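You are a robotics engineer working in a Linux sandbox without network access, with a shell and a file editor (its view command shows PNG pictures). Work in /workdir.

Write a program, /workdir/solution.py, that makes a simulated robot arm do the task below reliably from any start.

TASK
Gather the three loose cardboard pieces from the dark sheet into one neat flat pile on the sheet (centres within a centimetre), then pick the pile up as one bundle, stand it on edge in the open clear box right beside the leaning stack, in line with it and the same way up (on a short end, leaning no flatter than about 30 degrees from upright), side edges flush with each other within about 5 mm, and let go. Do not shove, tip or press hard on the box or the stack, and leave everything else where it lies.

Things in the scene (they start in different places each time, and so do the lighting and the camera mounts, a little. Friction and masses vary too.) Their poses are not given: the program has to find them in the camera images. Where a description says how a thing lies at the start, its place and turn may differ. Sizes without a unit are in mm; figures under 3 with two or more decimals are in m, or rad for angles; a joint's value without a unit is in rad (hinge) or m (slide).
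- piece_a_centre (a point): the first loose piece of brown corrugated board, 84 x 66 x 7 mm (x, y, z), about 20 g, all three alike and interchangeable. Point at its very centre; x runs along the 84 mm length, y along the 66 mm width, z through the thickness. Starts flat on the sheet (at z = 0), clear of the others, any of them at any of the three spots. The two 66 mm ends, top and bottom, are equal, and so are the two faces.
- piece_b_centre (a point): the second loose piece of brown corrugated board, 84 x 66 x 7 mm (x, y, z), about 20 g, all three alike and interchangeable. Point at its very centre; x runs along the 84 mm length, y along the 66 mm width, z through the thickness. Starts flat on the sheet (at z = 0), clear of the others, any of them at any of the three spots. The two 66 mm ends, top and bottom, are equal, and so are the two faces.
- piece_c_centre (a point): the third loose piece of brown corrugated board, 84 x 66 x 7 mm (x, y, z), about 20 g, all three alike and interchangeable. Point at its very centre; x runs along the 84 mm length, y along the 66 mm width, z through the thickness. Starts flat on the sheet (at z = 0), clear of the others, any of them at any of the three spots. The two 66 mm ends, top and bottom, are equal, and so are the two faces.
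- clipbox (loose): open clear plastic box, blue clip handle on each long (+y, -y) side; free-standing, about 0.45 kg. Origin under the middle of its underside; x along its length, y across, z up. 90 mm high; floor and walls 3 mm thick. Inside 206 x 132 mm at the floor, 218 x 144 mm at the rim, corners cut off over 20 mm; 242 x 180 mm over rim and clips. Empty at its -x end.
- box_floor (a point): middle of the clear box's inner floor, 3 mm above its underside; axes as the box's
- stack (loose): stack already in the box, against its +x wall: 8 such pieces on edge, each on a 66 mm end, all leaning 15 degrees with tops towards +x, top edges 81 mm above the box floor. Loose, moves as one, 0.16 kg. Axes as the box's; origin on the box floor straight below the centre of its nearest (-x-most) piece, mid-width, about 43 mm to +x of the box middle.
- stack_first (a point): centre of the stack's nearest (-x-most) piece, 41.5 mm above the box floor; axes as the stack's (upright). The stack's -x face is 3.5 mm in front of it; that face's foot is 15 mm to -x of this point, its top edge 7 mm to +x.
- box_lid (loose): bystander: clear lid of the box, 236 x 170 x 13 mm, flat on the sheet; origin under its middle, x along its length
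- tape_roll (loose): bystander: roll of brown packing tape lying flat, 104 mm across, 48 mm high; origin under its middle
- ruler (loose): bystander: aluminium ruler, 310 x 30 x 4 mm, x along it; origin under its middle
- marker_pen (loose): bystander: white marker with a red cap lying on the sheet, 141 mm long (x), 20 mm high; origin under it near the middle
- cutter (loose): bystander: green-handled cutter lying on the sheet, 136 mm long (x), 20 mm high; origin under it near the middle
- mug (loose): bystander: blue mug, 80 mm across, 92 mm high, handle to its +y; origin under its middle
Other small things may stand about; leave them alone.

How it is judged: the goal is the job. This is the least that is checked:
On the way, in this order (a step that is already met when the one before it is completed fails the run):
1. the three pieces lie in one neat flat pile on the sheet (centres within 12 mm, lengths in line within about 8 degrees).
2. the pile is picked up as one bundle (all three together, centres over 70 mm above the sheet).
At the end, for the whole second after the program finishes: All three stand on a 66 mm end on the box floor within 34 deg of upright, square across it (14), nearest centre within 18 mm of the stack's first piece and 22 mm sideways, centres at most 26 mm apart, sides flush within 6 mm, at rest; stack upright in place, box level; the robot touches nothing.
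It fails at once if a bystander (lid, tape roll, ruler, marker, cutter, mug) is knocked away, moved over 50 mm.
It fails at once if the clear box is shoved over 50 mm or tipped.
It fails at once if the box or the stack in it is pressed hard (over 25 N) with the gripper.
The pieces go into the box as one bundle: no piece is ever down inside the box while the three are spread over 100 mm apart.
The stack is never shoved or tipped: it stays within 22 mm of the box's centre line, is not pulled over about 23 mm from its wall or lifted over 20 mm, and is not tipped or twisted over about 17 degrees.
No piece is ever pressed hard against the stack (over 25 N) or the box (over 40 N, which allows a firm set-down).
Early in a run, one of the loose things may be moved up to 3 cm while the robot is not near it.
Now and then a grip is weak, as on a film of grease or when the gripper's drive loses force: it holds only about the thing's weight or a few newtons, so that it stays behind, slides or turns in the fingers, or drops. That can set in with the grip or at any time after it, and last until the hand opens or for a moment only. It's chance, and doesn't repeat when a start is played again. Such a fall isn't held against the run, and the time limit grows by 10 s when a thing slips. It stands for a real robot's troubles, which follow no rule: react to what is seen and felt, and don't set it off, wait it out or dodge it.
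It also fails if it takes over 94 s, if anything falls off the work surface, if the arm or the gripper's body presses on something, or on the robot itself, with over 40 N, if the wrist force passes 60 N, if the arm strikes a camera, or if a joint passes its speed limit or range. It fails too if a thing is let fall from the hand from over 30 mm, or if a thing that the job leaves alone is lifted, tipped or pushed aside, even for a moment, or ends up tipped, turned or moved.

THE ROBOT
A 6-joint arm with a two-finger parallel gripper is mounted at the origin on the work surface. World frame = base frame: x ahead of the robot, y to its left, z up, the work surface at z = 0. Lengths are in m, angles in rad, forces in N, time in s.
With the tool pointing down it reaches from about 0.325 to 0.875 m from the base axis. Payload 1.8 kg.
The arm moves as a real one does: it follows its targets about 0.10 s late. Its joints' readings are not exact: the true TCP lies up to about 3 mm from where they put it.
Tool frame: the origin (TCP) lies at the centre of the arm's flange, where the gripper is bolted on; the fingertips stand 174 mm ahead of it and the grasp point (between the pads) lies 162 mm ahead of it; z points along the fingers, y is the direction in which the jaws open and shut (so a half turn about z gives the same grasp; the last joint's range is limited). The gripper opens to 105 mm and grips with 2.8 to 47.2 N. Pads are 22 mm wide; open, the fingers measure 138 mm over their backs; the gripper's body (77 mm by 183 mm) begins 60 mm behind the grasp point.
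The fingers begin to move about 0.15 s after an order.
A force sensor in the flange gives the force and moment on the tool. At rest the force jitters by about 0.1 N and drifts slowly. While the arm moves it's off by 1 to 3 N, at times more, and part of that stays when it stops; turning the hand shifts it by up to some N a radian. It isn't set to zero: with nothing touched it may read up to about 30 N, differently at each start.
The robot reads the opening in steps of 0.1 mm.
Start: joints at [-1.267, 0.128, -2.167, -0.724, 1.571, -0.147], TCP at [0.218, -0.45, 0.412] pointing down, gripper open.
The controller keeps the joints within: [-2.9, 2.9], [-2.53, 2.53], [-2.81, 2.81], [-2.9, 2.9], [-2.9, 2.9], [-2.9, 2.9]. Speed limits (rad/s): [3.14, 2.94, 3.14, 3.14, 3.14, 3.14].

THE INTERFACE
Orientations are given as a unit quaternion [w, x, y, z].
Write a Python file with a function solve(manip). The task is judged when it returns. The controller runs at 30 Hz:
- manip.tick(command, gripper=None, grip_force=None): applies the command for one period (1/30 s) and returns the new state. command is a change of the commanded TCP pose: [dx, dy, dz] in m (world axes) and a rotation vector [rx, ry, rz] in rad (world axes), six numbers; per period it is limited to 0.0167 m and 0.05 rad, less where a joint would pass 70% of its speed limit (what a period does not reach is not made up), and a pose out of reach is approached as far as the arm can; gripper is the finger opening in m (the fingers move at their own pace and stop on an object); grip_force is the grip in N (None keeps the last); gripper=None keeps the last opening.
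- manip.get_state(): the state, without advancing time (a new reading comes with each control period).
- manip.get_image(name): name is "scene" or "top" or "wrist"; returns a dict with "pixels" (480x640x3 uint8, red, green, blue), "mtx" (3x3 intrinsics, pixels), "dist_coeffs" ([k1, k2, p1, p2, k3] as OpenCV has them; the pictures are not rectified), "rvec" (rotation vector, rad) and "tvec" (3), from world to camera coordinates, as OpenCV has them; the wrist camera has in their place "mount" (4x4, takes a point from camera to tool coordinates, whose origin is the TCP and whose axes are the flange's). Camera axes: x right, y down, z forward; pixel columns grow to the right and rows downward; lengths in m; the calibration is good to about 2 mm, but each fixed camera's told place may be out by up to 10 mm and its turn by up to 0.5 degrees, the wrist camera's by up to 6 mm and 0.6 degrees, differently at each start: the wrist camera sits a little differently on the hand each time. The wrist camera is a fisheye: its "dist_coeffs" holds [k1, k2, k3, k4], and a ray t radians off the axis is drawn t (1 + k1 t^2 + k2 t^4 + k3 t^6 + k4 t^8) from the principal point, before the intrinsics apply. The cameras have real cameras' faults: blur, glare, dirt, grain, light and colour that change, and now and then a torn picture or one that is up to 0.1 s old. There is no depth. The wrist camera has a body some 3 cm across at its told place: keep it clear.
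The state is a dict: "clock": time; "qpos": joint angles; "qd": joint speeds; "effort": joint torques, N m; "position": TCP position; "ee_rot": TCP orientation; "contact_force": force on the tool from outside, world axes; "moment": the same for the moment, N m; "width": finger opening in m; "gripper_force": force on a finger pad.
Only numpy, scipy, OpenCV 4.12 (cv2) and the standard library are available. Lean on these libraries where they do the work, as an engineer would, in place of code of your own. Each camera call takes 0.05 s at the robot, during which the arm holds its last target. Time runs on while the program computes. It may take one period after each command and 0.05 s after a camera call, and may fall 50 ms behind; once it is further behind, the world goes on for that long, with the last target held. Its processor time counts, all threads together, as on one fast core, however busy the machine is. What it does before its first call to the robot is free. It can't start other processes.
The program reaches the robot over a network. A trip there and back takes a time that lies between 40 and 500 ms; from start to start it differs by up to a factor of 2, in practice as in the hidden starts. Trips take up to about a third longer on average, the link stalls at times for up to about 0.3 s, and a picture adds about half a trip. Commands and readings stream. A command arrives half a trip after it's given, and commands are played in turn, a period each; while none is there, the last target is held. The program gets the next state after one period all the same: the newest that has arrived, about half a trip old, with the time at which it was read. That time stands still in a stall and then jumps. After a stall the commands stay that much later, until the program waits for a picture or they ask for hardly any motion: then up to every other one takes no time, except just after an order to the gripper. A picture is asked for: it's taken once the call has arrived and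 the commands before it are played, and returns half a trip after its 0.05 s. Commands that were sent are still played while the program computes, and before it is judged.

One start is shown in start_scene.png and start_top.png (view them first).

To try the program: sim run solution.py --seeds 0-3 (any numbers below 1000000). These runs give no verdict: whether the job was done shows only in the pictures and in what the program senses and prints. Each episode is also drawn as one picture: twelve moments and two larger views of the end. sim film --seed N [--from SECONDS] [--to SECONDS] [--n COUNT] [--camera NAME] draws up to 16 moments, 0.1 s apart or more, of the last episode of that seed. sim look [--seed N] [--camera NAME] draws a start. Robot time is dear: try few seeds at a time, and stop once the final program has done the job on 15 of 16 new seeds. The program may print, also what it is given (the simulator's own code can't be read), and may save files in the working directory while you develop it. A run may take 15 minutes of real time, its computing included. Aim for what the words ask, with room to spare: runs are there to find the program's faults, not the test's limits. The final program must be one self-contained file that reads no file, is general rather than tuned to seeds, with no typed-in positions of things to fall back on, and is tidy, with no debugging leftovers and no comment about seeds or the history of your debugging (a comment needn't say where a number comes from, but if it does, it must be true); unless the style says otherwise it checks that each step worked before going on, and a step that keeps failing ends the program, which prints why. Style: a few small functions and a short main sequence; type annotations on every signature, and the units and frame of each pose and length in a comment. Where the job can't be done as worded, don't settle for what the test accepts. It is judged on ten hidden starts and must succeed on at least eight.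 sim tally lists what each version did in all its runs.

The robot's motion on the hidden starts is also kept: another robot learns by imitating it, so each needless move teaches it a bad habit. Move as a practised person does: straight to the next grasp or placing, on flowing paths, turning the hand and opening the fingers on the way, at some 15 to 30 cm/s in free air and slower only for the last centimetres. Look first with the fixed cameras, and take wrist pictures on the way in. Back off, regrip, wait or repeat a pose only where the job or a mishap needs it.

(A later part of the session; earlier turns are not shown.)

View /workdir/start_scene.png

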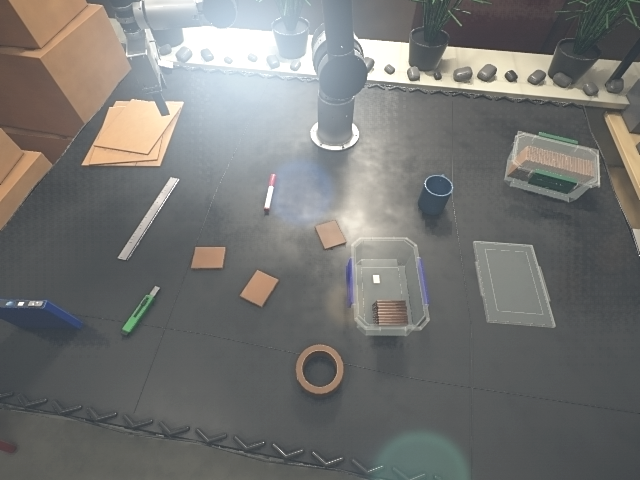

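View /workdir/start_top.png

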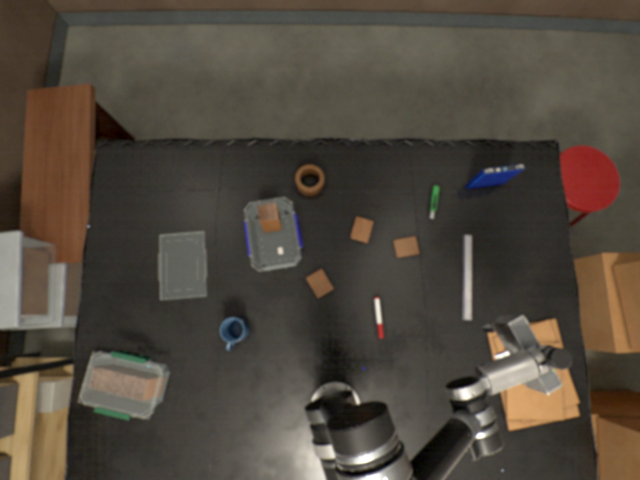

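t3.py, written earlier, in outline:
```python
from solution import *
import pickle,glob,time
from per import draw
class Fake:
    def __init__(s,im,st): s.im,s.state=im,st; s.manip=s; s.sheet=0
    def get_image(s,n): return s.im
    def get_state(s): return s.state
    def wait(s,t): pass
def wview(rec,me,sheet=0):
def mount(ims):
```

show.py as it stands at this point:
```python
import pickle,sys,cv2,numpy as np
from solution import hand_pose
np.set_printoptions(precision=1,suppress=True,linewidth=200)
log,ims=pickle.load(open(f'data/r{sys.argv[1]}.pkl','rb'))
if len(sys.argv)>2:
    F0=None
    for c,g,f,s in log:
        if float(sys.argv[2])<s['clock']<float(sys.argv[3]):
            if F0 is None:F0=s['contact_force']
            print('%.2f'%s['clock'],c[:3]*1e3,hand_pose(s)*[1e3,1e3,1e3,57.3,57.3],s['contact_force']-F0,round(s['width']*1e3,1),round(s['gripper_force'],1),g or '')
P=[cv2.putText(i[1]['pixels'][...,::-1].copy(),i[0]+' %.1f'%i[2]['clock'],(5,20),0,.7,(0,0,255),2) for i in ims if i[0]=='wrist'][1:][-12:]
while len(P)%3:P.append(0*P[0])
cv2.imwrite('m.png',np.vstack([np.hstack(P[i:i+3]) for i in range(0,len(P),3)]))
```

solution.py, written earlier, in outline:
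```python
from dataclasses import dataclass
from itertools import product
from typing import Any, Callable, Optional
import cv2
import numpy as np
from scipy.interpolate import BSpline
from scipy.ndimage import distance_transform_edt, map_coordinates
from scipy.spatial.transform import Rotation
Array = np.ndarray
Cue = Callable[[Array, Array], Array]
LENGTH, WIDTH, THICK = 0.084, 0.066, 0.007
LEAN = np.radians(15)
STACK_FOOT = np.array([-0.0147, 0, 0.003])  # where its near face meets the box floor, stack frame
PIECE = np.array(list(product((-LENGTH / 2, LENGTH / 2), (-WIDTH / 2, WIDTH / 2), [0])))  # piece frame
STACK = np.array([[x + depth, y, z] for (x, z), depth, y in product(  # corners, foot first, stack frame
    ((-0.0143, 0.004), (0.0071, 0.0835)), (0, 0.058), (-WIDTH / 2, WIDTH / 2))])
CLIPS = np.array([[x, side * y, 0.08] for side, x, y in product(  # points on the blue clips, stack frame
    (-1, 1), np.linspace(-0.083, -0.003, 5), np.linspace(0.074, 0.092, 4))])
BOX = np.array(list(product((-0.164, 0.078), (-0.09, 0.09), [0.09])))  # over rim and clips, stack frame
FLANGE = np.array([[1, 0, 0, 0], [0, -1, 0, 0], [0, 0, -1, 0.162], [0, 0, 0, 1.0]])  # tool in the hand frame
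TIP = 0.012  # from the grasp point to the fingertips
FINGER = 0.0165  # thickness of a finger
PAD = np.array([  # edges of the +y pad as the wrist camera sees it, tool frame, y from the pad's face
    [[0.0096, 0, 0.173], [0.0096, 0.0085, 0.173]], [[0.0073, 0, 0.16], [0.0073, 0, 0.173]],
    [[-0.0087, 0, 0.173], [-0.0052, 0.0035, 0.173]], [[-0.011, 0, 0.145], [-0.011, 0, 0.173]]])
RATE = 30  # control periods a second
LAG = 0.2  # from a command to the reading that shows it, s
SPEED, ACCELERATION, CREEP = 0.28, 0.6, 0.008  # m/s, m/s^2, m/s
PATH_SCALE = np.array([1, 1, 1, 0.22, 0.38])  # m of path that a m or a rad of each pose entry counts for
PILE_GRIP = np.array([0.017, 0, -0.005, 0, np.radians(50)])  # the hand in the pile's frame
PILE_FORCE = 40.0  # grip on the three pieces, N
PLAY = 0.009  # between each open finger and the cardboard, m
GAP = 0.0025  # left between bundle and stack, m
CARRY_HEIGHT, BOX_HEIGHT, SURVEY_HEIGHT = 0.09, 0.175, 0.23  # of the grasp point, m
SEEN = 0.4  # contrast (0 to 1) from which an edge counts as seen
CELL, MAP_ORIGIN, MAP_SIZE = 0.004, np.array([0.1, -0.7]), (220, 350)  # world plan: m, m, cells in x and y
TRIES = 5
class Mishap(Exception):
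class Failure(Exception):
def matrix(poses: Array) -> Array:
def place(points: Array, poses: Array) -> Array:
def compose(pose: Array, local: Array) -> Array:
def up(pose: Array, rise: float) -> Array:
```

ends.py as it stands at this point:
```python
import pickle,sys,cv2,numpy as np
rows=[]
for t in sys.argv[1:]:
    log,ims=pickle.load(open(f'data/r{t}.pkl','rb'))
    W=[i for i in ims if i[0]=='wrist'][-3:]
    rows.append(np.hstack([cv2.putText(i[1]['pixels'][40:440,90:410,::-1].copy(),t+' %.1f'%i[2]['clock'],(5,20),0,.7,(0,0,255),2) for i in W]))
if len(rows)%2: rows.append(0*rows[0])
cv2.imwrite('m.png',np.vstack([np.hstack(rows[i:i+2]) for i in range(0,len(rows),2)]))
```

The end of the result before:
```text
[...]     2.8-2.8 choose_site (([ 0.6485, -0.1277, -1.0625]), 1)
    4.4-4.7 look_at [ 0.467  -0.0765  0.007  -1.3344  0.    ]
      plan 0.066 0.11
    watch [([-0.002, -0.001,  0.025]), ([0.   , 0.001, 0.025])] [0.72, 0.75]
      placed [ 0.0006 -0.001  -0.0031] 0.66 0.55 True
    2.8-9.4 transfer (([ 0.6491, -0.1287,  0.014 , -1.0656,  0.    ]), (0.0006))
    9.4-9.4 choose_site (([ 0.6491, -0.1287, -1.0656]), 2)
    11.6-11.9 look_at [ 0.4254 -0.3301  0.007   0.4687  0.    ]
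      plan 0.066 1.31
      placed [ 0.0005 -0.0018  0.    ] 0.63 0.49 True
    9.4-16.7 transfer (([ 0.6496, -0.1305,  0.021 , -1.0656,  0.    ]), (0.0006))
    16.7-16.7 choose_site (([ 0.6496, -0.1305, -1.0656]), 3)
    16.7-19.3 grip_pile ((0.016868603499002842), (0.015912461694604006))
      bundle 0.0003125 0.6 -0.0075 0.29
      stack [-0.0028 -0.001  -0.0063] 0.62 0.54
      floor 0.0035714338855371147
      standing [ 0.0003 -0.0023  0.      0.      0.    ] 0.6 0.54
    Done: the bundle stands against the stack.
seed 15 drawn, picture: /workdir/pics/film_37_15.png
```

```bash
cd /workdir; cat > t5.py <<'E'
from t3 import *
import sys
def boxlooks(t):
    log,ims=pickle.load(open(f'data/r{t}.pkl','rb')); me=mount(ims)
    for r in ims:
        h=hand_pose(r[2])
        if r[0]=='wrist' and abs(h[2]-.175)<.01 and h[4]<-.3 and r[2]['width']<.07: yield r,me
if __name__=='__main__':
  tiles=[]
  for t in '_0 _1 _2 _4 _5 _3 _8 _9 _11 _13 _15'.split():
    for r,me in list(boxlooks(t))[:2]:
        v=wview(r,me).within(matrix(hand_pose(r[2]))@np.linalg.inv(matrix(PILE_GRIP))); 
        img=cv2.resize(v.px[240:440,190:430,::-1],None,fx=2,fy=2)
        for a in v.project(solid(3)): cv2.circle(img,tuple(((a-[190,240]+.5)*2).astype(int)),3,(0,255,0),-1)
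        tiles.append(cv2.putText(img,t,(5,20),0,.7,(0,0,255),2))
  cv2.imwrite('m.png',np.vstack([np.hstack(tiles[i:i+4]) for i in range(0,12,4)]))
E
python t5.py; cp m.png m2.png; python ends.py _3 _8 _11 _13 _15 _9
```

View /workdir/m2.png

View /workdir/m.png

```text
Traceback (most recent call last):
  File "/workdir/t5.py", line 13, in <module>
    img=cv2.resize(v.px[240:440,190:430,::-1],None,fx=2,fy=2)
                   ^^^^
AttributeError: 'View' object has no attribute 'px'
```

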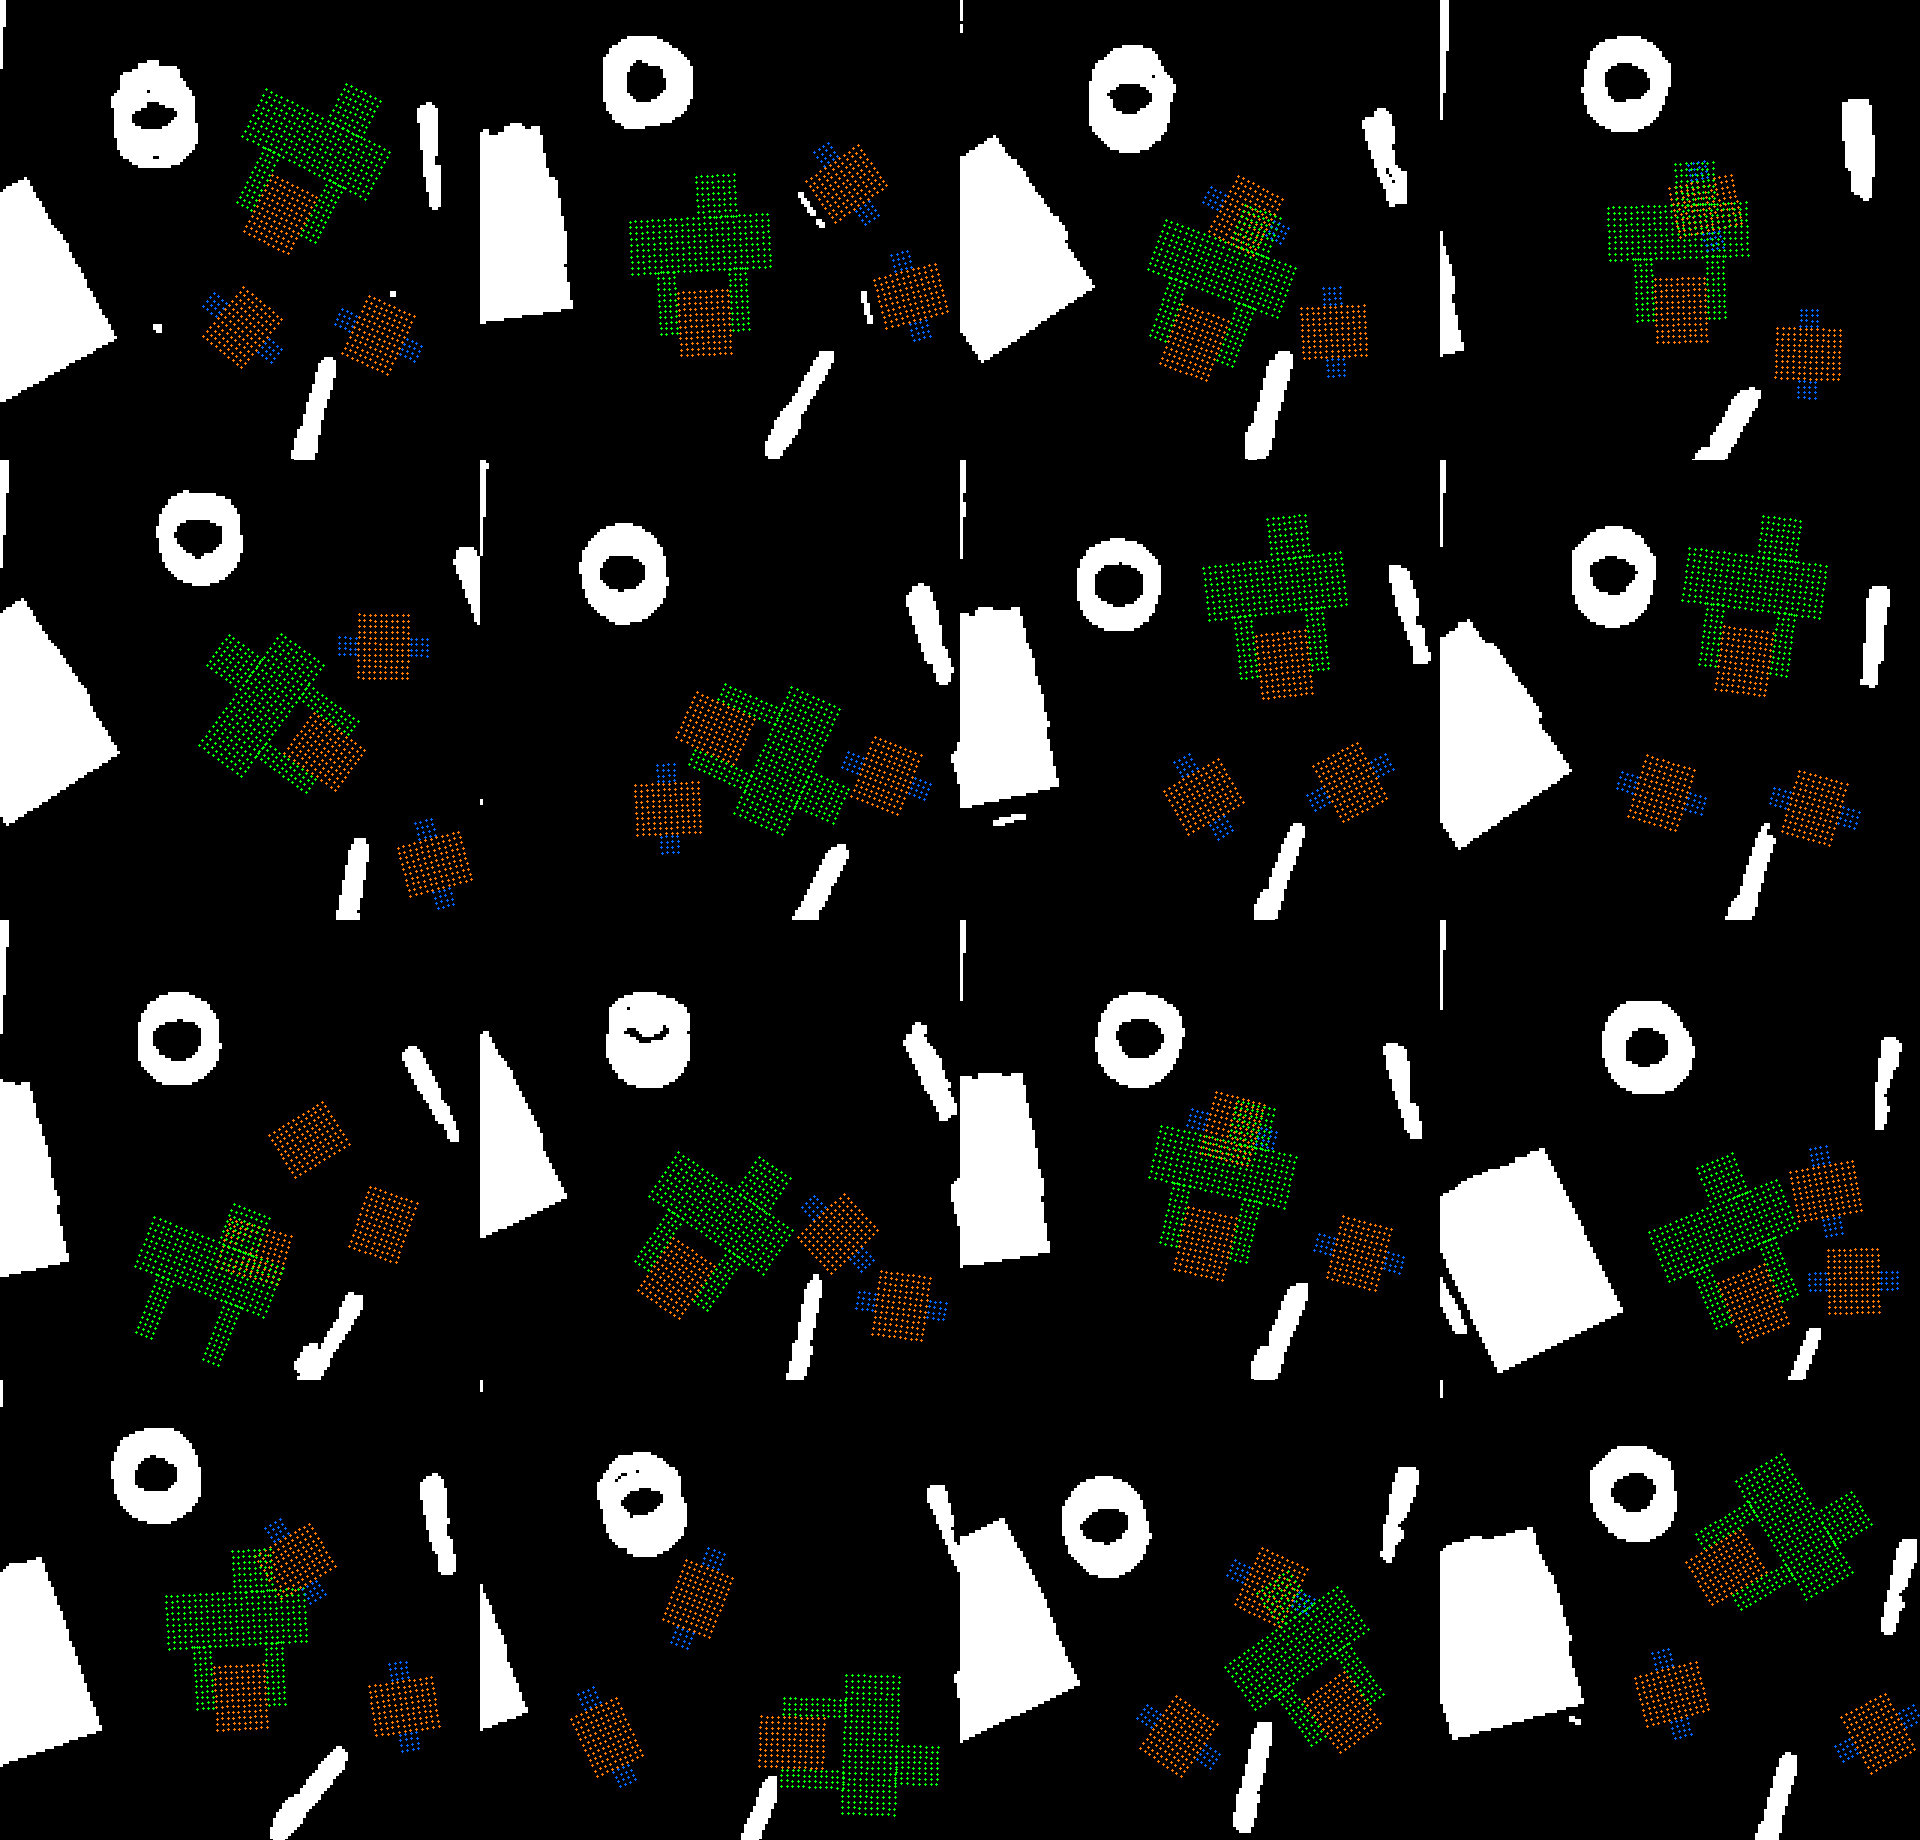

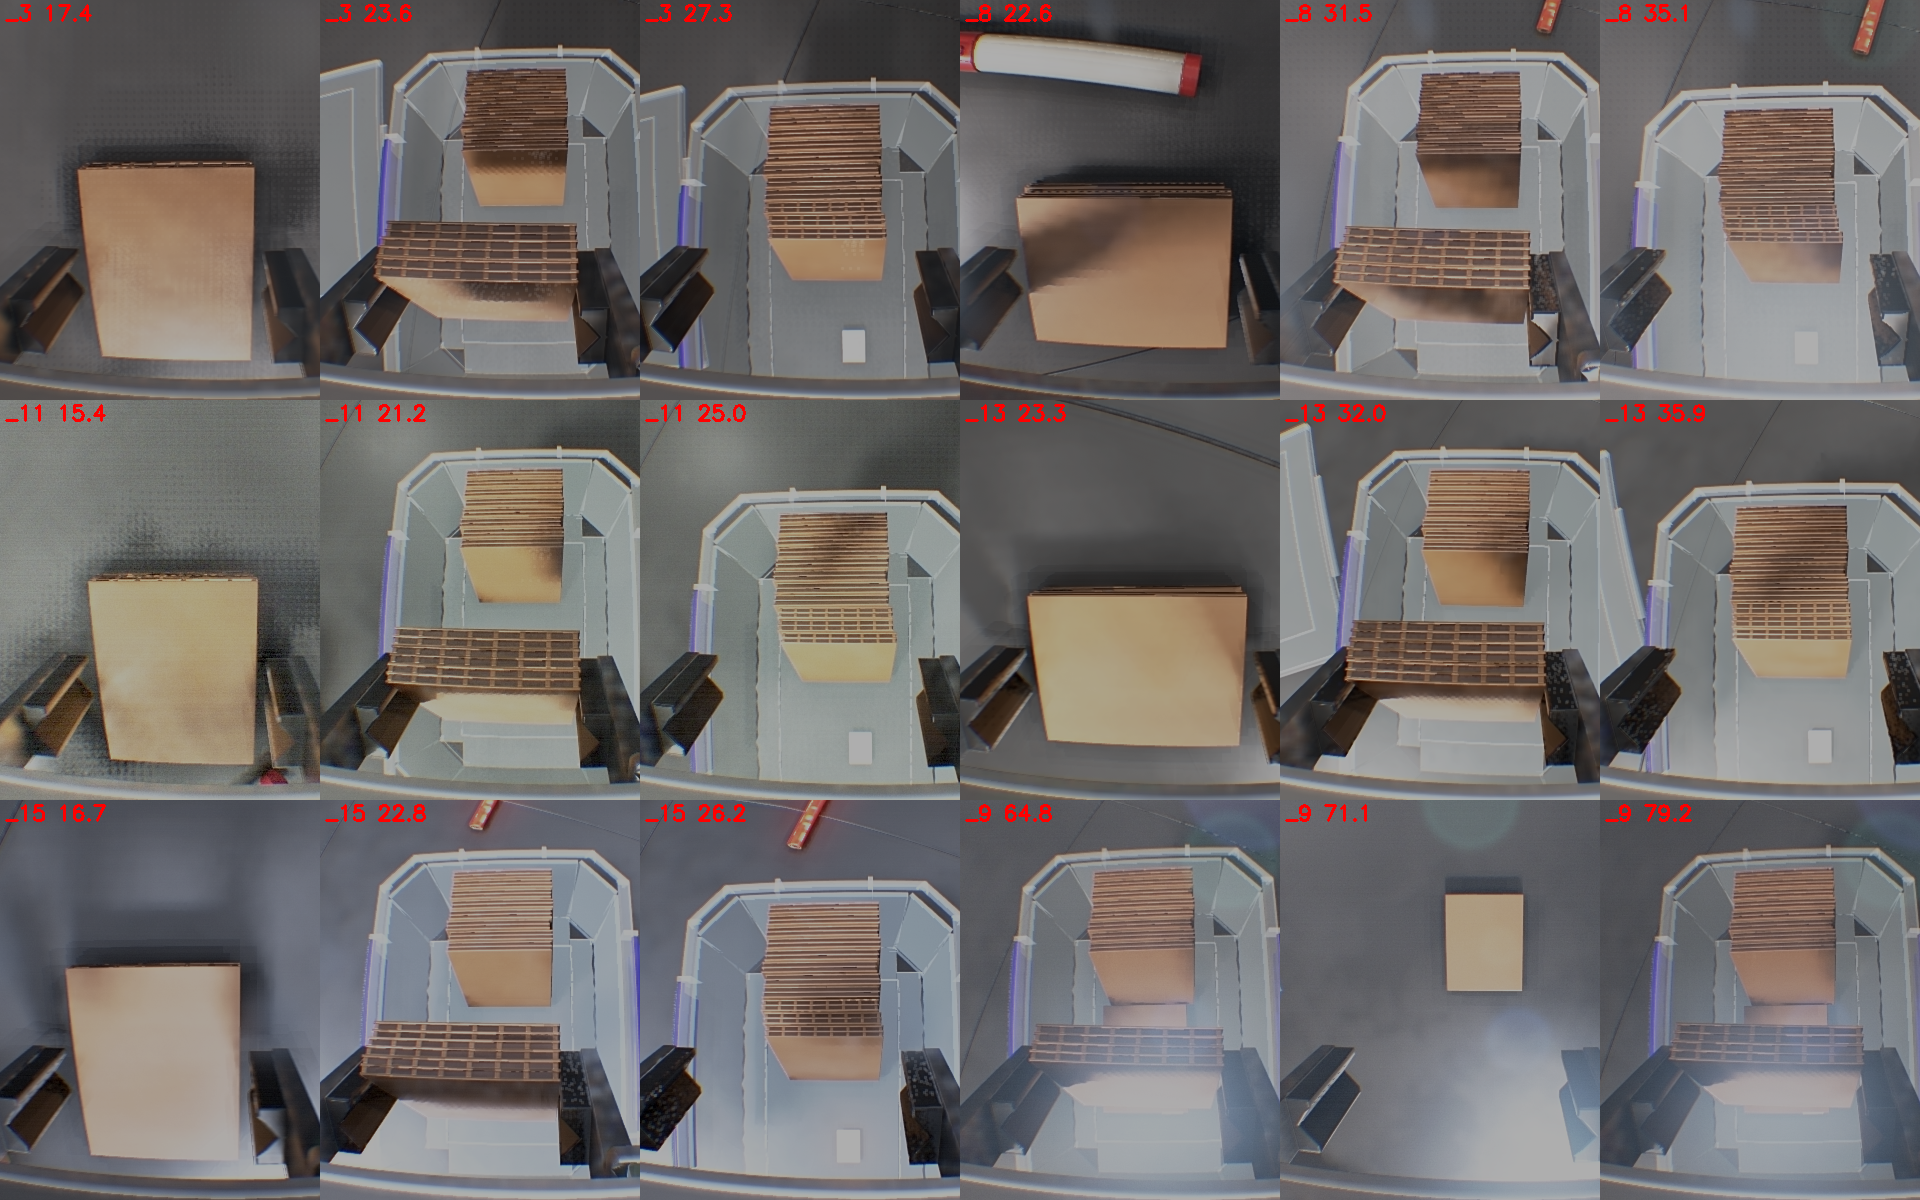

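```bash
cd /workdir; python show.py _9 17.6 22 | cut -c1-130 | awk 'NR%2'; sim film --seed 9 --from 18.3 --to 21.5 --n 16 --camera wrist
```

```text
17.63 [ 0.   0.  -0.3] [441.3 -19.4  18.1 -35.7  49.9] [0. 0. 0.] 84.1 0.0 
17.70 [0. 0. 0.] [441.1 -19.5  17.6 -35.7  50. ] [-0.   0.1 -0. ] 84.1 0.0 0.05
17.77 [0. 0. 0.] [440.8 -19.5  17.1 -35.7  50.1] [-0.1 -0.   0.3] 84.1 0.0 
17.83 [0. 0. 0.] [440.6 -19.4  16.6 -35.7  50.1] [-0.3 -0.1  0.1] 84.1 0.0 
17.90 [0. 0. 0.] [440.5 -19.4  16.4 -35.7  50.1] [-0.4 -0.  -0.1] 83.8 0.0 
17.97 [0. 0. 0.] [440.5 -19.4  16.4 -35.7  50.1] [-0.6  0.2  0.3] 76.2 0.0 
18.03 [0. 0. 0.] [440.6 -19.5  16.4 -35.7  50.1] [-1.1 -0.4 -0.3] 65.9 40.1 
18.10 [0. 0. 0.] [440.6 -19.5  16.4 -35.7  50.1] [-1.3  0.4  0.9] 65.7 40.0 
18.17 [-0.   0.   0.8] [441.1 -19.6  16.4 -35.7  50. ] [-1.1 -0.1  1.9] 65.7 40.0 
18.23 [-0.   0.1  2.4] [441.2 -19.6  16.4 -35.7  50. ] [-0.7  0.2  2.8] 65.7 40.0 
18.30 [-0.1  0.5  3.8] [441.2 -19.6  16.4 -35.7  50. ] [-0.9  0.1  2.7] 65.7 40.0 
18.37 [-0.1  1.1  5. ] [441.3 -19.7  16.7 -35.7  50. ] [-1.1  0.1 -1.8] 65.7 40.0 
18.43 [-0.3  1.8  5.9] [441.6 -19.8  20.2 -35.7  49.9] [-1.3 -0.3 -2.7] 65.7 40.0 
18.50 [-0.4  2.5  6.6] [443.4 -20.7  28.1 -35.5  49.4] [-1.1  0.4 -2.5] 65.7 40.0 
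18.57 [-0.7  3.1  7.1] [447.  -23.1  38.8 -35.   48.1] [ 0.3 -0.9 -1.7] 65.7 40.0 
18.63 [-0.9  3.4  6.7] [447.1 -23.   49.6 -34.4  46.9] [-0.6 -0.9 -2.1] 65.7 40.0 
18.70 [-1.1  3.4  6.2] [446.8 -21.6  59.8 -33.5  45.3] [ 0.3 -0.5 -1.8] 65.7 40.0 
18.77 [-1.3  3.4  5.8] [447.9 -19.9  69.8 -32.2  43.2] [-0.6 -0.8 -1.5] 65.7 40.0 
18.83 [-1.5  3.4  5.5] [449.1 -17.8  79.2 -30.7  40.9] [-0.4 -0.3 -0.2] 65.7 40.0 
18.90 [-1.7  3.4  5.2] [450.1 -15.7  87.7 -29.3  38.5] [-0.1  0.7 -0.5] 65.7 40.0 
18.97 [-1.8  3.3  4.9] [451.1 -13.5  95.4 -27.8  36.1] [ 0.2  0.9 -0.2] 65.7 40.0 
19.03 [-2.   3.2  4.6] [452.  -11.3 102.4 -26.3  33.6] [-0.1 -0.  -0.7] 65.7 40.0 
19.10 [-2.2  3.1  4.3] [452.9  -9.1 108.9 -24.8  31.2] [-0.6  0.1 -0.5] 65.7 40.0 
19.17 [-2.1  3.5  4. ] [453.8  -6.9 115.1 -23.3  28.7] [-1.  -0.3 -0.7] 65.7 40.0 
19.23 [-1.9  3.9  3.7] [454.8  -4.7 121.  -21.7  26.2] [-0.9 -0.4 -0.5] 65.7 40.0 
19.30 [-1.8  4.2  3.3] [455.9  -2.1 126.6 -20.2  23.7] [0.1 0.3 0.3] 65.7 40.0 
19.37 [-1.6  4.4  3. ] [457.5   1.3 132.  -18.6  21.2] [-0.6 -0.   0.1] 65.7 40.0 
19.43 [-1.5  4.7  2.7] [459.5   5.7 137.1 -17.   18.8] [-0.7  0.5  0. ] 65.7 40.0 
19.49 [-1.3  4.8  2.4] [461.5  10.3 141.1 -15.5  16.7] [-0.5  0.2  0.1] 65.7 40.0 
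19.57 [-1.2  5.   2.1] [464.6  17.2 145.9 -13.6  14. ] [-0.9 -0.3  0.2] 65.7 40.0 
19.63 [-1.1  5.1  1.8] [467.6  24.2 149.7 -11.9  11.7] [-1.7  0.6  0.1] 65.7 40.0 
19.70 [-0.9  5.1  1.6] [471.   31.9 153.2 -10.2   9.5] [-0.4  0.9  0.2] 65.7 40.0 
19.77 [-0.8  5.2  1.3] [474.7  40.2 156.8  -8.4   7.3] [-0.4  0.7  0.8] 65.7 40.0 
19.83 [-0.6  5.2  1.1] [479.   49.1 161.7  -6.7   4.9] [-1.   1.9  0.9] 65.7 40.0 
19.90 [-0.5  5.2  0.9] [483.7  58.5 166.3  -4.9   2.6] [-1.   0.9  1.1] 65.7 40.0 
19.97 [-0.3  5.2  0.7] [488.2  68.4 169.4  -3.1   0.4] [-1.5  1.3  1.7] 65.7 40.0 
20.03 [-0.2  5.2  0.5] [492.6  78.7 171.5  -1.4  -1.5] [-0.9  1.4  0.9] 65.7 40.0 
20.09 [-0.   5.2  0.4] [496.5  88.  173.    0.2  -3.2] [-1.6  1.4  0.5] 65.7 40.0 
20.17 [0.1 5.2 0.2] [501.8 100.3 174.7   2.1  -5.3] [-0.4  1.6  1.4] 65.7 40.0 
20.23 [0.2 5.2 0.1] [506.7 111.5 176.2   3.9  -7.1] [-0.6  1.4  1.5] 65.7 40.0 
20.30 [ 0.4  5.1 -0. ] [511.  122.8 177.    5.7  -8.8] [-1.8  1.9  1.1] 65.7 40.0 
20.37 [ 0.5  5.1 -0.2] [514.3 134.  176.7   7.4 -10.4] [-2.5  2.   1.9] 65.7 40.0 
20.43 [ 0.7  5.1 -0.3] [517.4 145.4 175.9   9.1 -11.8] [-2.1  1.9  1.4] 65.7 40.0 
20.49 [ 0.8  5.1 -0.4] [521.7 156.  176.4  10.6 -13.2] [-1.3  1.9  1.1] 65.7 40.0 
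20.57 [ 1.   5.  -0.5] [528.  169.9 177.4  12.6 -15.1] [-2.1  2.4  1.6] 65.7 40.0 
20.63 [ 1.1  4.8 -0.6] [533.5 182.4 178.   14.3 -16.7] [-1.2  2.   2. ] 65.7 40.0 
20.70 [ 1.   4.1 -0.6] [539.1 195.  178.6  16.  -18.3] [-1.9  2.1  1.8] 65.7 40.0 
20.77 [ 0.9  3.4 -0.5] [544.7 207.7 178.9  17.7 -19.9] [-2.6  1.2  1.6] 65.7 40.0 
20.83 [ 0.7  2.6 -0.4] [549.8 219.5 178.7  19.2 -21.2] [-2.7  2.6  1.7] 65.7 40.0 
20.90 [ 0.6  1.9 -0.3] [554.1 229.8 178.3  20.6 -22.3] [-2.5  2.4  2. ] 65.7 40.0 
20.97 [ 0.2  0.8 -0.1] [557.7 238.5 178.1  21.7 -23.3] [-2.8  2.1  1.7] 65.7 40.0 
21.03 [ 0.2  0.8 -0.1] [560.4 246.1 178.   22.6 -24.1] [-2.8  1.6  2. ] 65.7 40.0 
21.10 [0. 0. 0.] [561.8 251.7 177.2  23.3 -24.6] [-3.1  2.2  1.9] 65.7 40.0 
21.17 [0. 0. 0.] [562.4 255.5 176.8  23.7 -24.8] [-3.4  2.5  1.4] 65.7 40.0 
21.23 [0. 0. 0.] [562.8 258.1 176.7  24.  -25. ] [-3.6  2.   1.6] 65.7 40.0 
21.47 [0. 0. 0.] [562.6 260.  176.9  24.3 -25.2] [-3.4  2.4  2.3] 65.7 40.0 
21.53 [-0.1 -0.3  0.3] [562.6 260.2 177.   24.3 -25.2] [-3.3  2.   2.2] 66.0 5.0 
21.60 [-0.  -0.4  0.3] [562.5 260.3 177.   24.3 -25.2] [-3.3  2.2  1.9] 66.0 5.0 
21.67 [-0.  -0.4  0.3] [562.5 260.3 177.   24.3 -25.2] [-3.2  2.1  3.3] 66.0 5.0 
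21.73 [-0.1 -0.9  0.6] [561.7 259.6 174.7  23.9 -24.6] [-3.3  2.3  2. ] 66.0 5.0 
21.80 [-0.  -1.2  0.8] [560.9 258.4 173.6  23.5 -24. ] [-2.7  3.   2.7] 66.0 5.0 
21.87 [ 0.  -1.5  0.8] [559.5 256.8 174.1  22.9 -23.2] [-2.6  2.7  2.5] 66.0 5.0 
21.93 [ 0.2 -1.9  0.9] [556.4 254.3 174.5  22.1 -22. ] [-2.8  3.2  2.1] 66.0 5.0 
picture: /workdir/pics/part_1_9.png
```

View /workdir/pics/part_1_9.png

```bash
cd /workdir; sed -i 's/v=wview(r,me).within/w=wview(r,me); v=w.within/; s/cv2.resize(v.px/cv2.resize(w.px/' t5.py; python t5.py
```

View /workdir/m.png

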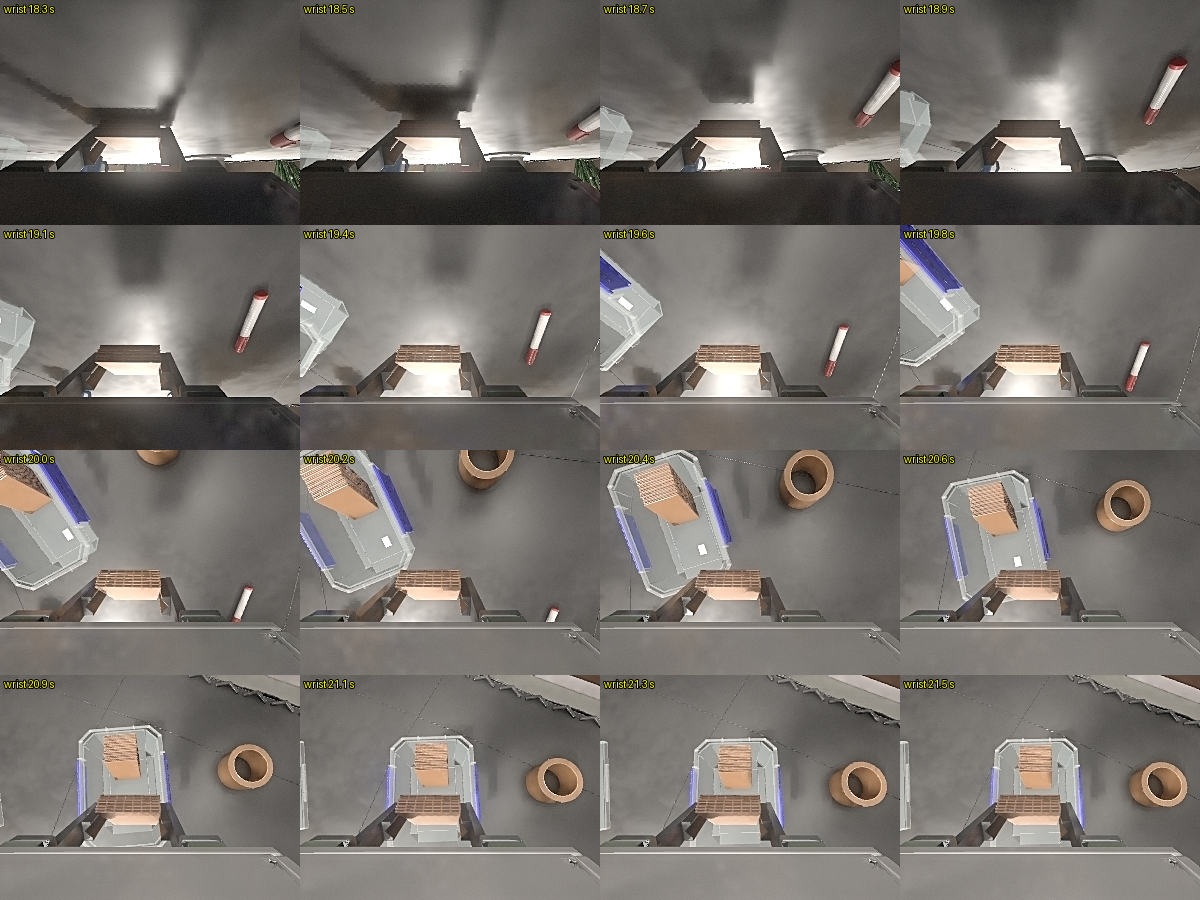

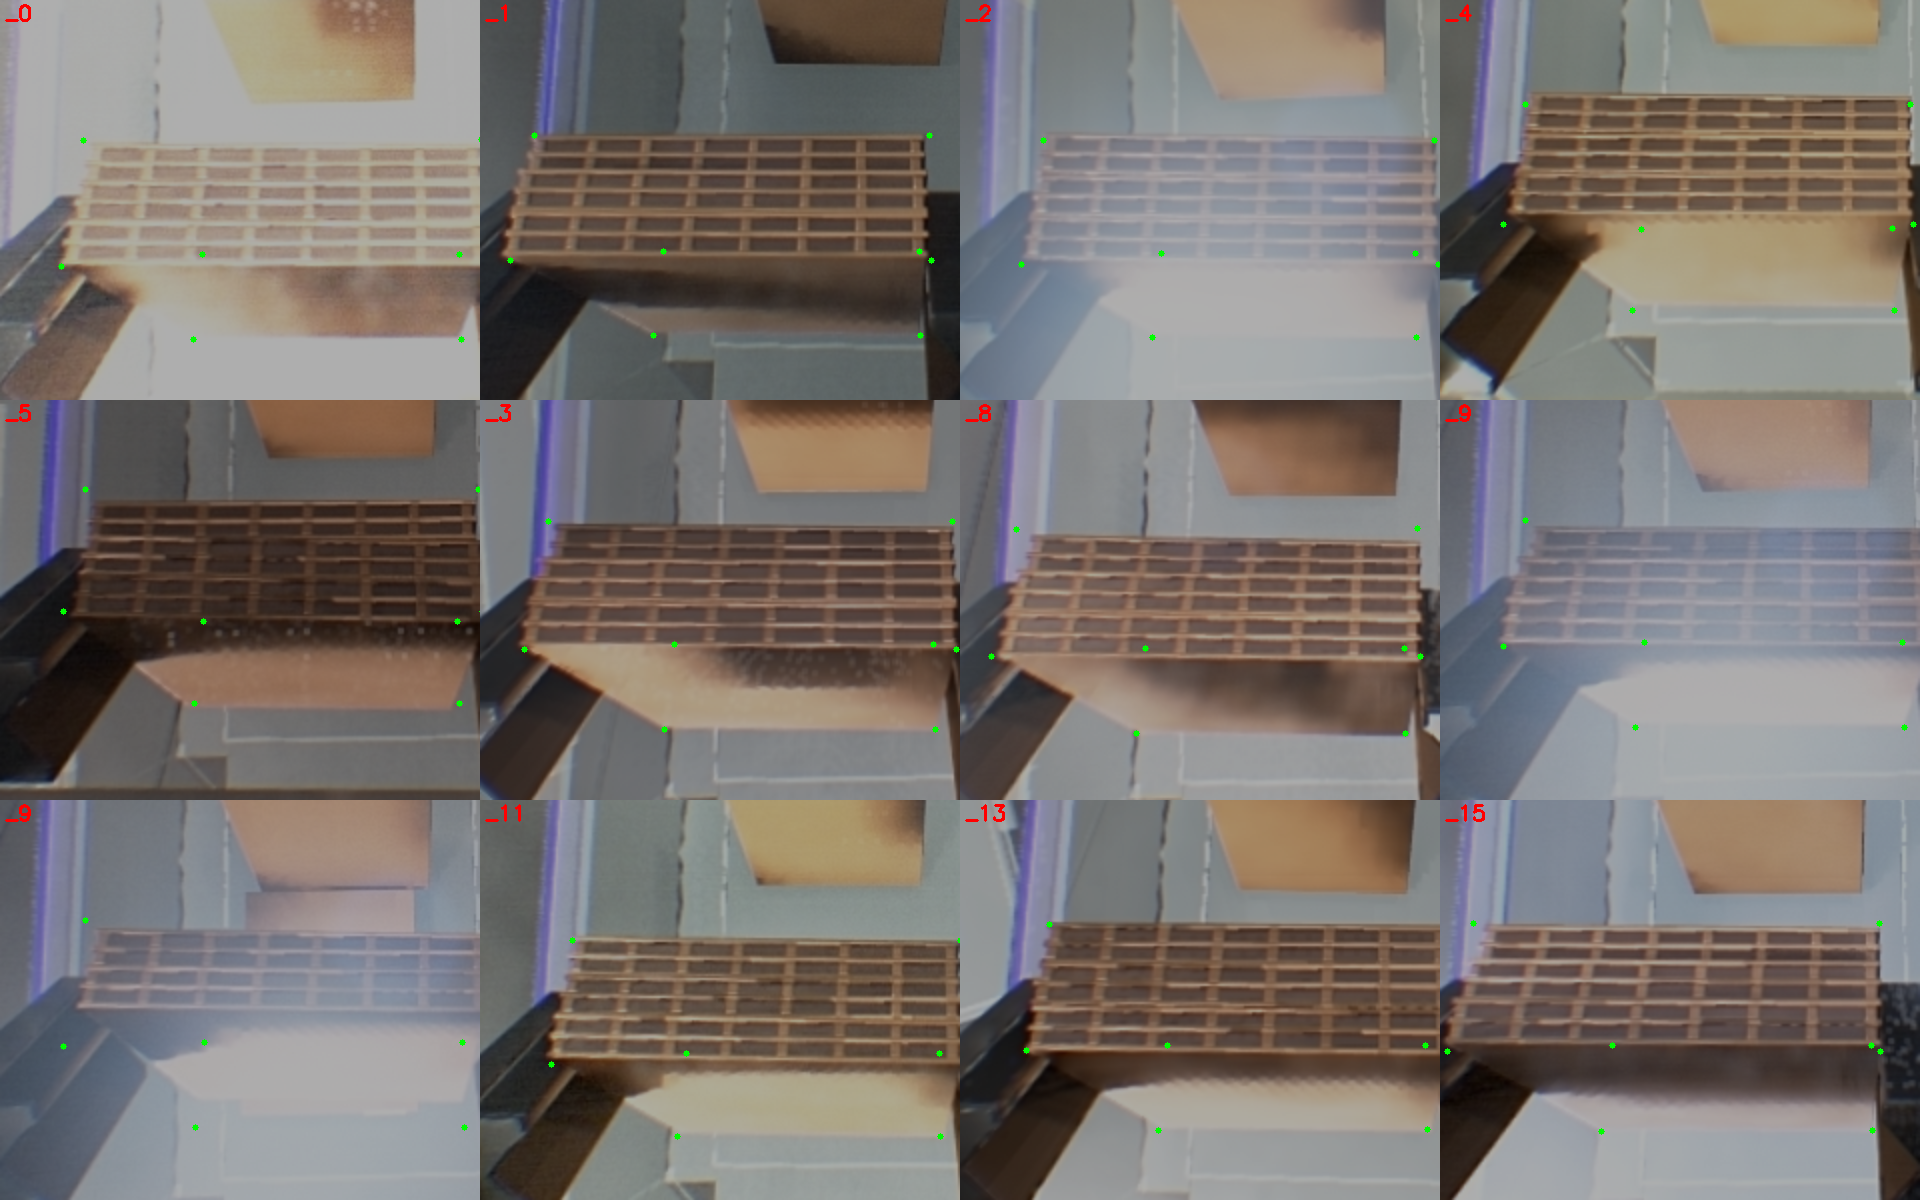

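```bash
cd /workdir; cat > t6.py <<'E'
from t5 import *
for t in '_0 _1 _2 _4 _5 _3 _8 _9 _11 _13 _15'.split():
    for r,me in list(boxlooks(t))[:2]:
        view=wview(r,me).within(matrix(hand_pose(r[2]))@np.linalg.inv(matrix(PILE_GRIP)))
        depths=np.arange(-0.035,0.014,.00025)
        face=np.array([[[LENGTH/2,y,z] for y in np.linspace(-.025,.025,40)] for z in depths])
        prof=sample(view.colour,view.project(face))[...,0].mean(1)
        from scipy.ndimage import gaussian_filter1d as gf, uniform_filter1d as uf
        fine=prof-gf(prof,4)
        amp=np.abs(np.convolve(fine*np.exp(2j*np.pi*depths/(THICK/2)),np.ones(28)/28,'same'))
        e=uf(np.abs(fine),28)
        at=lambda a,z:np.interp(z,depths,a)
        Z=np.array([-.0265,-.0175,-.0105,-.0035,.0055])
        sh=np.linspace(-.008,.008,33); k=[at(amp,Z[1:4]+s).min() for s in sh]
        edges=outline(view,solid(3),np.zeros(5)); fe=edges[np.all(edges[...,[0,2]]==(-LENGTH/2,0),axis=(1,2))]
        a,b=[fit(view,fe,stack_cue,np.zeros(5),(0,0,x,0,0),.001) for x in (.002,.02)]
        print(t,at(amp,Z),at(e,Z),round(sh[np.argmax(k)]*1e3,1),'far',round(a.score,2),round(b.score,2),round(b.pose[2]*1e3,1))
E
python t6.py; python - <<'E'
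import pickle,numpy as np
from solution import *
np.set_printoptions(precision=1,suppress=True,linewidth=200)
log,ims=pickle.load(open('data/r_13.pkl','rb'))
F=np.array([l[3]['contact_force'] for l in log]); F-=F[0]; k=np.linalg.norm(F,axis=1).argmax()
for l,f in zip(log[k-14:k+8],F[k-14:]): print(l[3]['clock'],l[0][:3]*1e3,hand_pose(l[3])[:3]*1e3,f,l[3]['width'])
E
```

```text
_0 [0.41 3.41 5.05 5.26 0.29] [0.68 5.49 7.31 7.87 0.58] 1.0 far 0.52 0.52 -0.9
_1 [0.13 8.4  6.47 7.35 1.22] [ 0.25 12.45  9.75 10.93  2.85] -0.5 far 0.44 0.44 -0.9
_2 [0.3  3.8  3.51 2.45 0.09] [0.45 5.46 4.98 3.61 0.18] -2.5 far 0.17 0.17 0.0
_4 [ 0.9   7.97 10.96  6.64  0.11] [ 1.46 13.06 15.77 10.71  0.56] -1.0 far 0.44 0.44 -1.2
_5 [0.14 6.11 3.88 2.99 1.51] [ 0.41 10.06  5.66  4.29  3.55] 1.5 far 0.55 0.55 0.9
_3 [0.78 5.49 7.52 9.3  1.26] [ 1.24  9.85 11.78 13.61  1.97] 0.5 far 0.54 0.54 0.0
_8 [0.63 5.03 6.22 7.52 0.31] [ 1.1   7.46 10.38 11.1   0.63] 1.5 far 0.52 0.52 -0.3
_9 [0.11 2.59 3.16 2.49 0.39] [0.36 4.13 4.69 3.59 0.65] -0.5 far 0.22 0.29 -20.0
_9 [1.21 2.4  2.75 1.46 0.2 ] [1.69 4.2  4.52 2.49 0.44] -1.0 far 0.2 0.2 -2.8
_11 [0.12 6.63 6.41 7.64 1.35] [ 0.3   9.42  9.18 11.44  1.81] 1.0 far 0.44 0.44 -0.3
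_13 [0.4  5.23 6.63 6.64 1.4 ] [ 0.7   9.11  9.88 10.07  4.31] -1.0 far 0.36 0.48 -18.4
_15 [ 0.62 10.95  8.24  5.84  1.07] [ 1.17 17.86 11.68  8.87  3.47] -1.0 far 0.3 0.49 -20.9
7.2333 [ 0.   0.  -0.2] [427.2  63.3  13.8] [ 3.5 -4.1  0.4] 0.084064
7.2667 [ 0.   0.  -0.2] [427.1  63.3  13.6] [ 3.3 -4.5  0.7] 0.084064
7.3 [ 0.   0.  -0.2] [427.1  63.3  13.4] [ 3.3 -4.1  0.9] 0.084064
7.3333 [ 0.   0.  -0.2] [427.1  63.3  13.2] [ 3.2 -4.6  0.8] 0.084064
7.3583 [ 0.   0.  -0.2] [427.1  63.3  13.1] [ 3.1 -4.5  0.8] 0.084064
7.4 [ 0.   0.  -0.2] [427.   63.3  12.9] [ 3.3 -4.2  1. ] 0.084064
7.4333 [ 0.   0.  -0.2] [427.   63.3  12.7] [ 2.7 -4.2  0.5] 0.084064
7.4667 [ 0.   0.  -0.2] [427.1  63.3  12.7] [-1.4 -5.   8.6] 0.084064
7.5 [0.  0.  4.2] [427.1  63.3  12.6] [-3.9 -6.4 12.7] 0.084064
7.5333 [0. 0. 0.] [427.1  63.3  12.6] [-6.9 -7.5 16.1] 0.084064
7.5667 [0. 0. 0.] [427.2  63.3  12.6] [-7.9 -7.1 18. ] 0.084064
7.6 [0. 0. 0.] [427.2  63.3  12.6] [-9.4 -7.8 21.4] 0.084064
7.6333 [0. 0. 0.] [427.2  63.3  12.6] [-11.7  -8.6  24.4] 0.084064
7.6583 [0. 0. 0.] [427.2  63.3  12.6] [-13.   -9.6  26.9] 0.084064
7.7 [0. 0. 0.] [427.3  63.4  12.6] [-15.5 -10.1  31.4] 0.084064
7.7333 [0. 0. 0.] [427.3  63.4  12.6] [-15.7  -9.9  31.2] 0.084064
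7.7667 [0. 0. 0.] [427.3  63.3  12.7] [-11.8  -7.6  13.6] 0.084064
7.8 [0. 0. 0.] [427.8  63.3  13.1] [ 4.3 -4.8  1.7] 0.084064
7.825 [0. 0. 0.] [427.8  63.3  13.3] [ 3.5 -3.7  0.1] 0.084064
7.8667 [0. 0. 0.] [427.8  63.3  13.6] [ 2.9 -3.8  0.2] 0.083768
7.9 [0. 0. 0.] [427.7  63.4  13.6] [ 2.9 -4.   0.3] 0.080956
7.9333 [0. 0. 0.] [427.6  63.4  13.6] [ 3.  -3.9  0.3] 0.07622
```

```bash
cd /workdir; cat > t6.py <<'E'
from t5 import *
for t in '_0 _1 _2 _4 _5 _3 _8 _9 _11 _13 _15'.split():
    for r,me in list(boxlooks(t))[:3]:
        view=wview(r,me).within(matrix(hand_pose(r[2]))@np.linalg.inv(matrix(PILE_GRIP)))
        face=np.array([[LENGTH/2,y,z] for z,y in product((np.arange(-4,1)[:,None]*THICK+np.linspace(.0015,.0055,12)).ravel(),np.linspace(-.027,.027,108))]).reshape(60,108,3)
        img=sample(view.colour,view.project(face))[...,0].reshape(5,12,108).mean(1)
        ribs=(img-cv2.blur(img,(9,1)))[:,4:-4]
        sp=np.abs(np.fft.rfft(ribs,400))[:,17:26].max(1)/50
        print(t,ribs.std(1),np.median(np.abs(ribs),axis=1),sp, np.abs(np.fft.rfft(ribs,400))[2,10:30].argmax()+10)
E
python t6.py
```

```text
_0 [2.87 4.76 6.08 4.71 1.89] [0.04 2.55 2.87 2.43 0.92] [0.53 2.08 2.49 1.87 1.4 ] 23
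_1 [2.93 8.71 7.81 7.68 0.78] [0.43 4.01 3.96 3.22 0.59] [0.56 3.32 3.13 2.86 0.4 ] 22
_2 [2.37 3.43 3.   2.59 0.56] [0.19 1.63 1.67 1.31 0.05] [0.37 1.41 1.2  1.09 0.32] 23
_4 [3.33 6.26 5.81 5.96 2.7 ] [0.26 3.35 3.45 3.06 0.33] [0.61 2.51 2.58 2.82 1.24] 23
_5 [3.53 1.88 3.37 3.62 3.32] [0.34 0.72 1.96 1.95 1.64] [0.59 0.73 1.34 1.41 0.59] 23
_3 [3.74 5.24 6.62 6.05 1.92] [0.43 2.55 3.61 3.29 0.92] [0.53 1.96 2.59 2.55 0.62] 22
_8 [5.16 4.68 6.6  6.19 1.6 ] [0.25 2.92 3.36 2.94 1.05] [0.76 2.08 2.36 2.18 0.87] 23
_9 [2.4  2.44 3.26 2.6  0.44] [0.26 1.44 1.51 1.18 0.16] [0.5  1.08 1.34 1.14 0.22] 22
_9 [3.29 2.52 2.3  0.34 1.31] [0.56 1.22 1.17 0.19 0.06] [0.72 0.91 0.89 0.13 0.5 ] 23
_9 [3.3  2.45 2.19 0.35 1.27] [0.53 0.94 1.07 0.21 0.07] [0.74 0.7  0.88 0.16 0.52] 23
_11 [4.11 7.36 8.9  6.5  2.  ] [0.32 4.03 5.01 2.71 0.64] [0.88 2.84 3.4  2.83 0.56] 23
_13 [4.88 6.88 6.32 6.64 0.87] [0.28 3.18 2.72 3.53 0.59] [0.59 2.72 2.43 3.31 0.31] 23
_15 [3.42 8.49 8.16 6.98 0.84] [0.26 4.18 4.45 3.58 0.51] [0.83 3.28 3.28 2.61 0.35] 23
```

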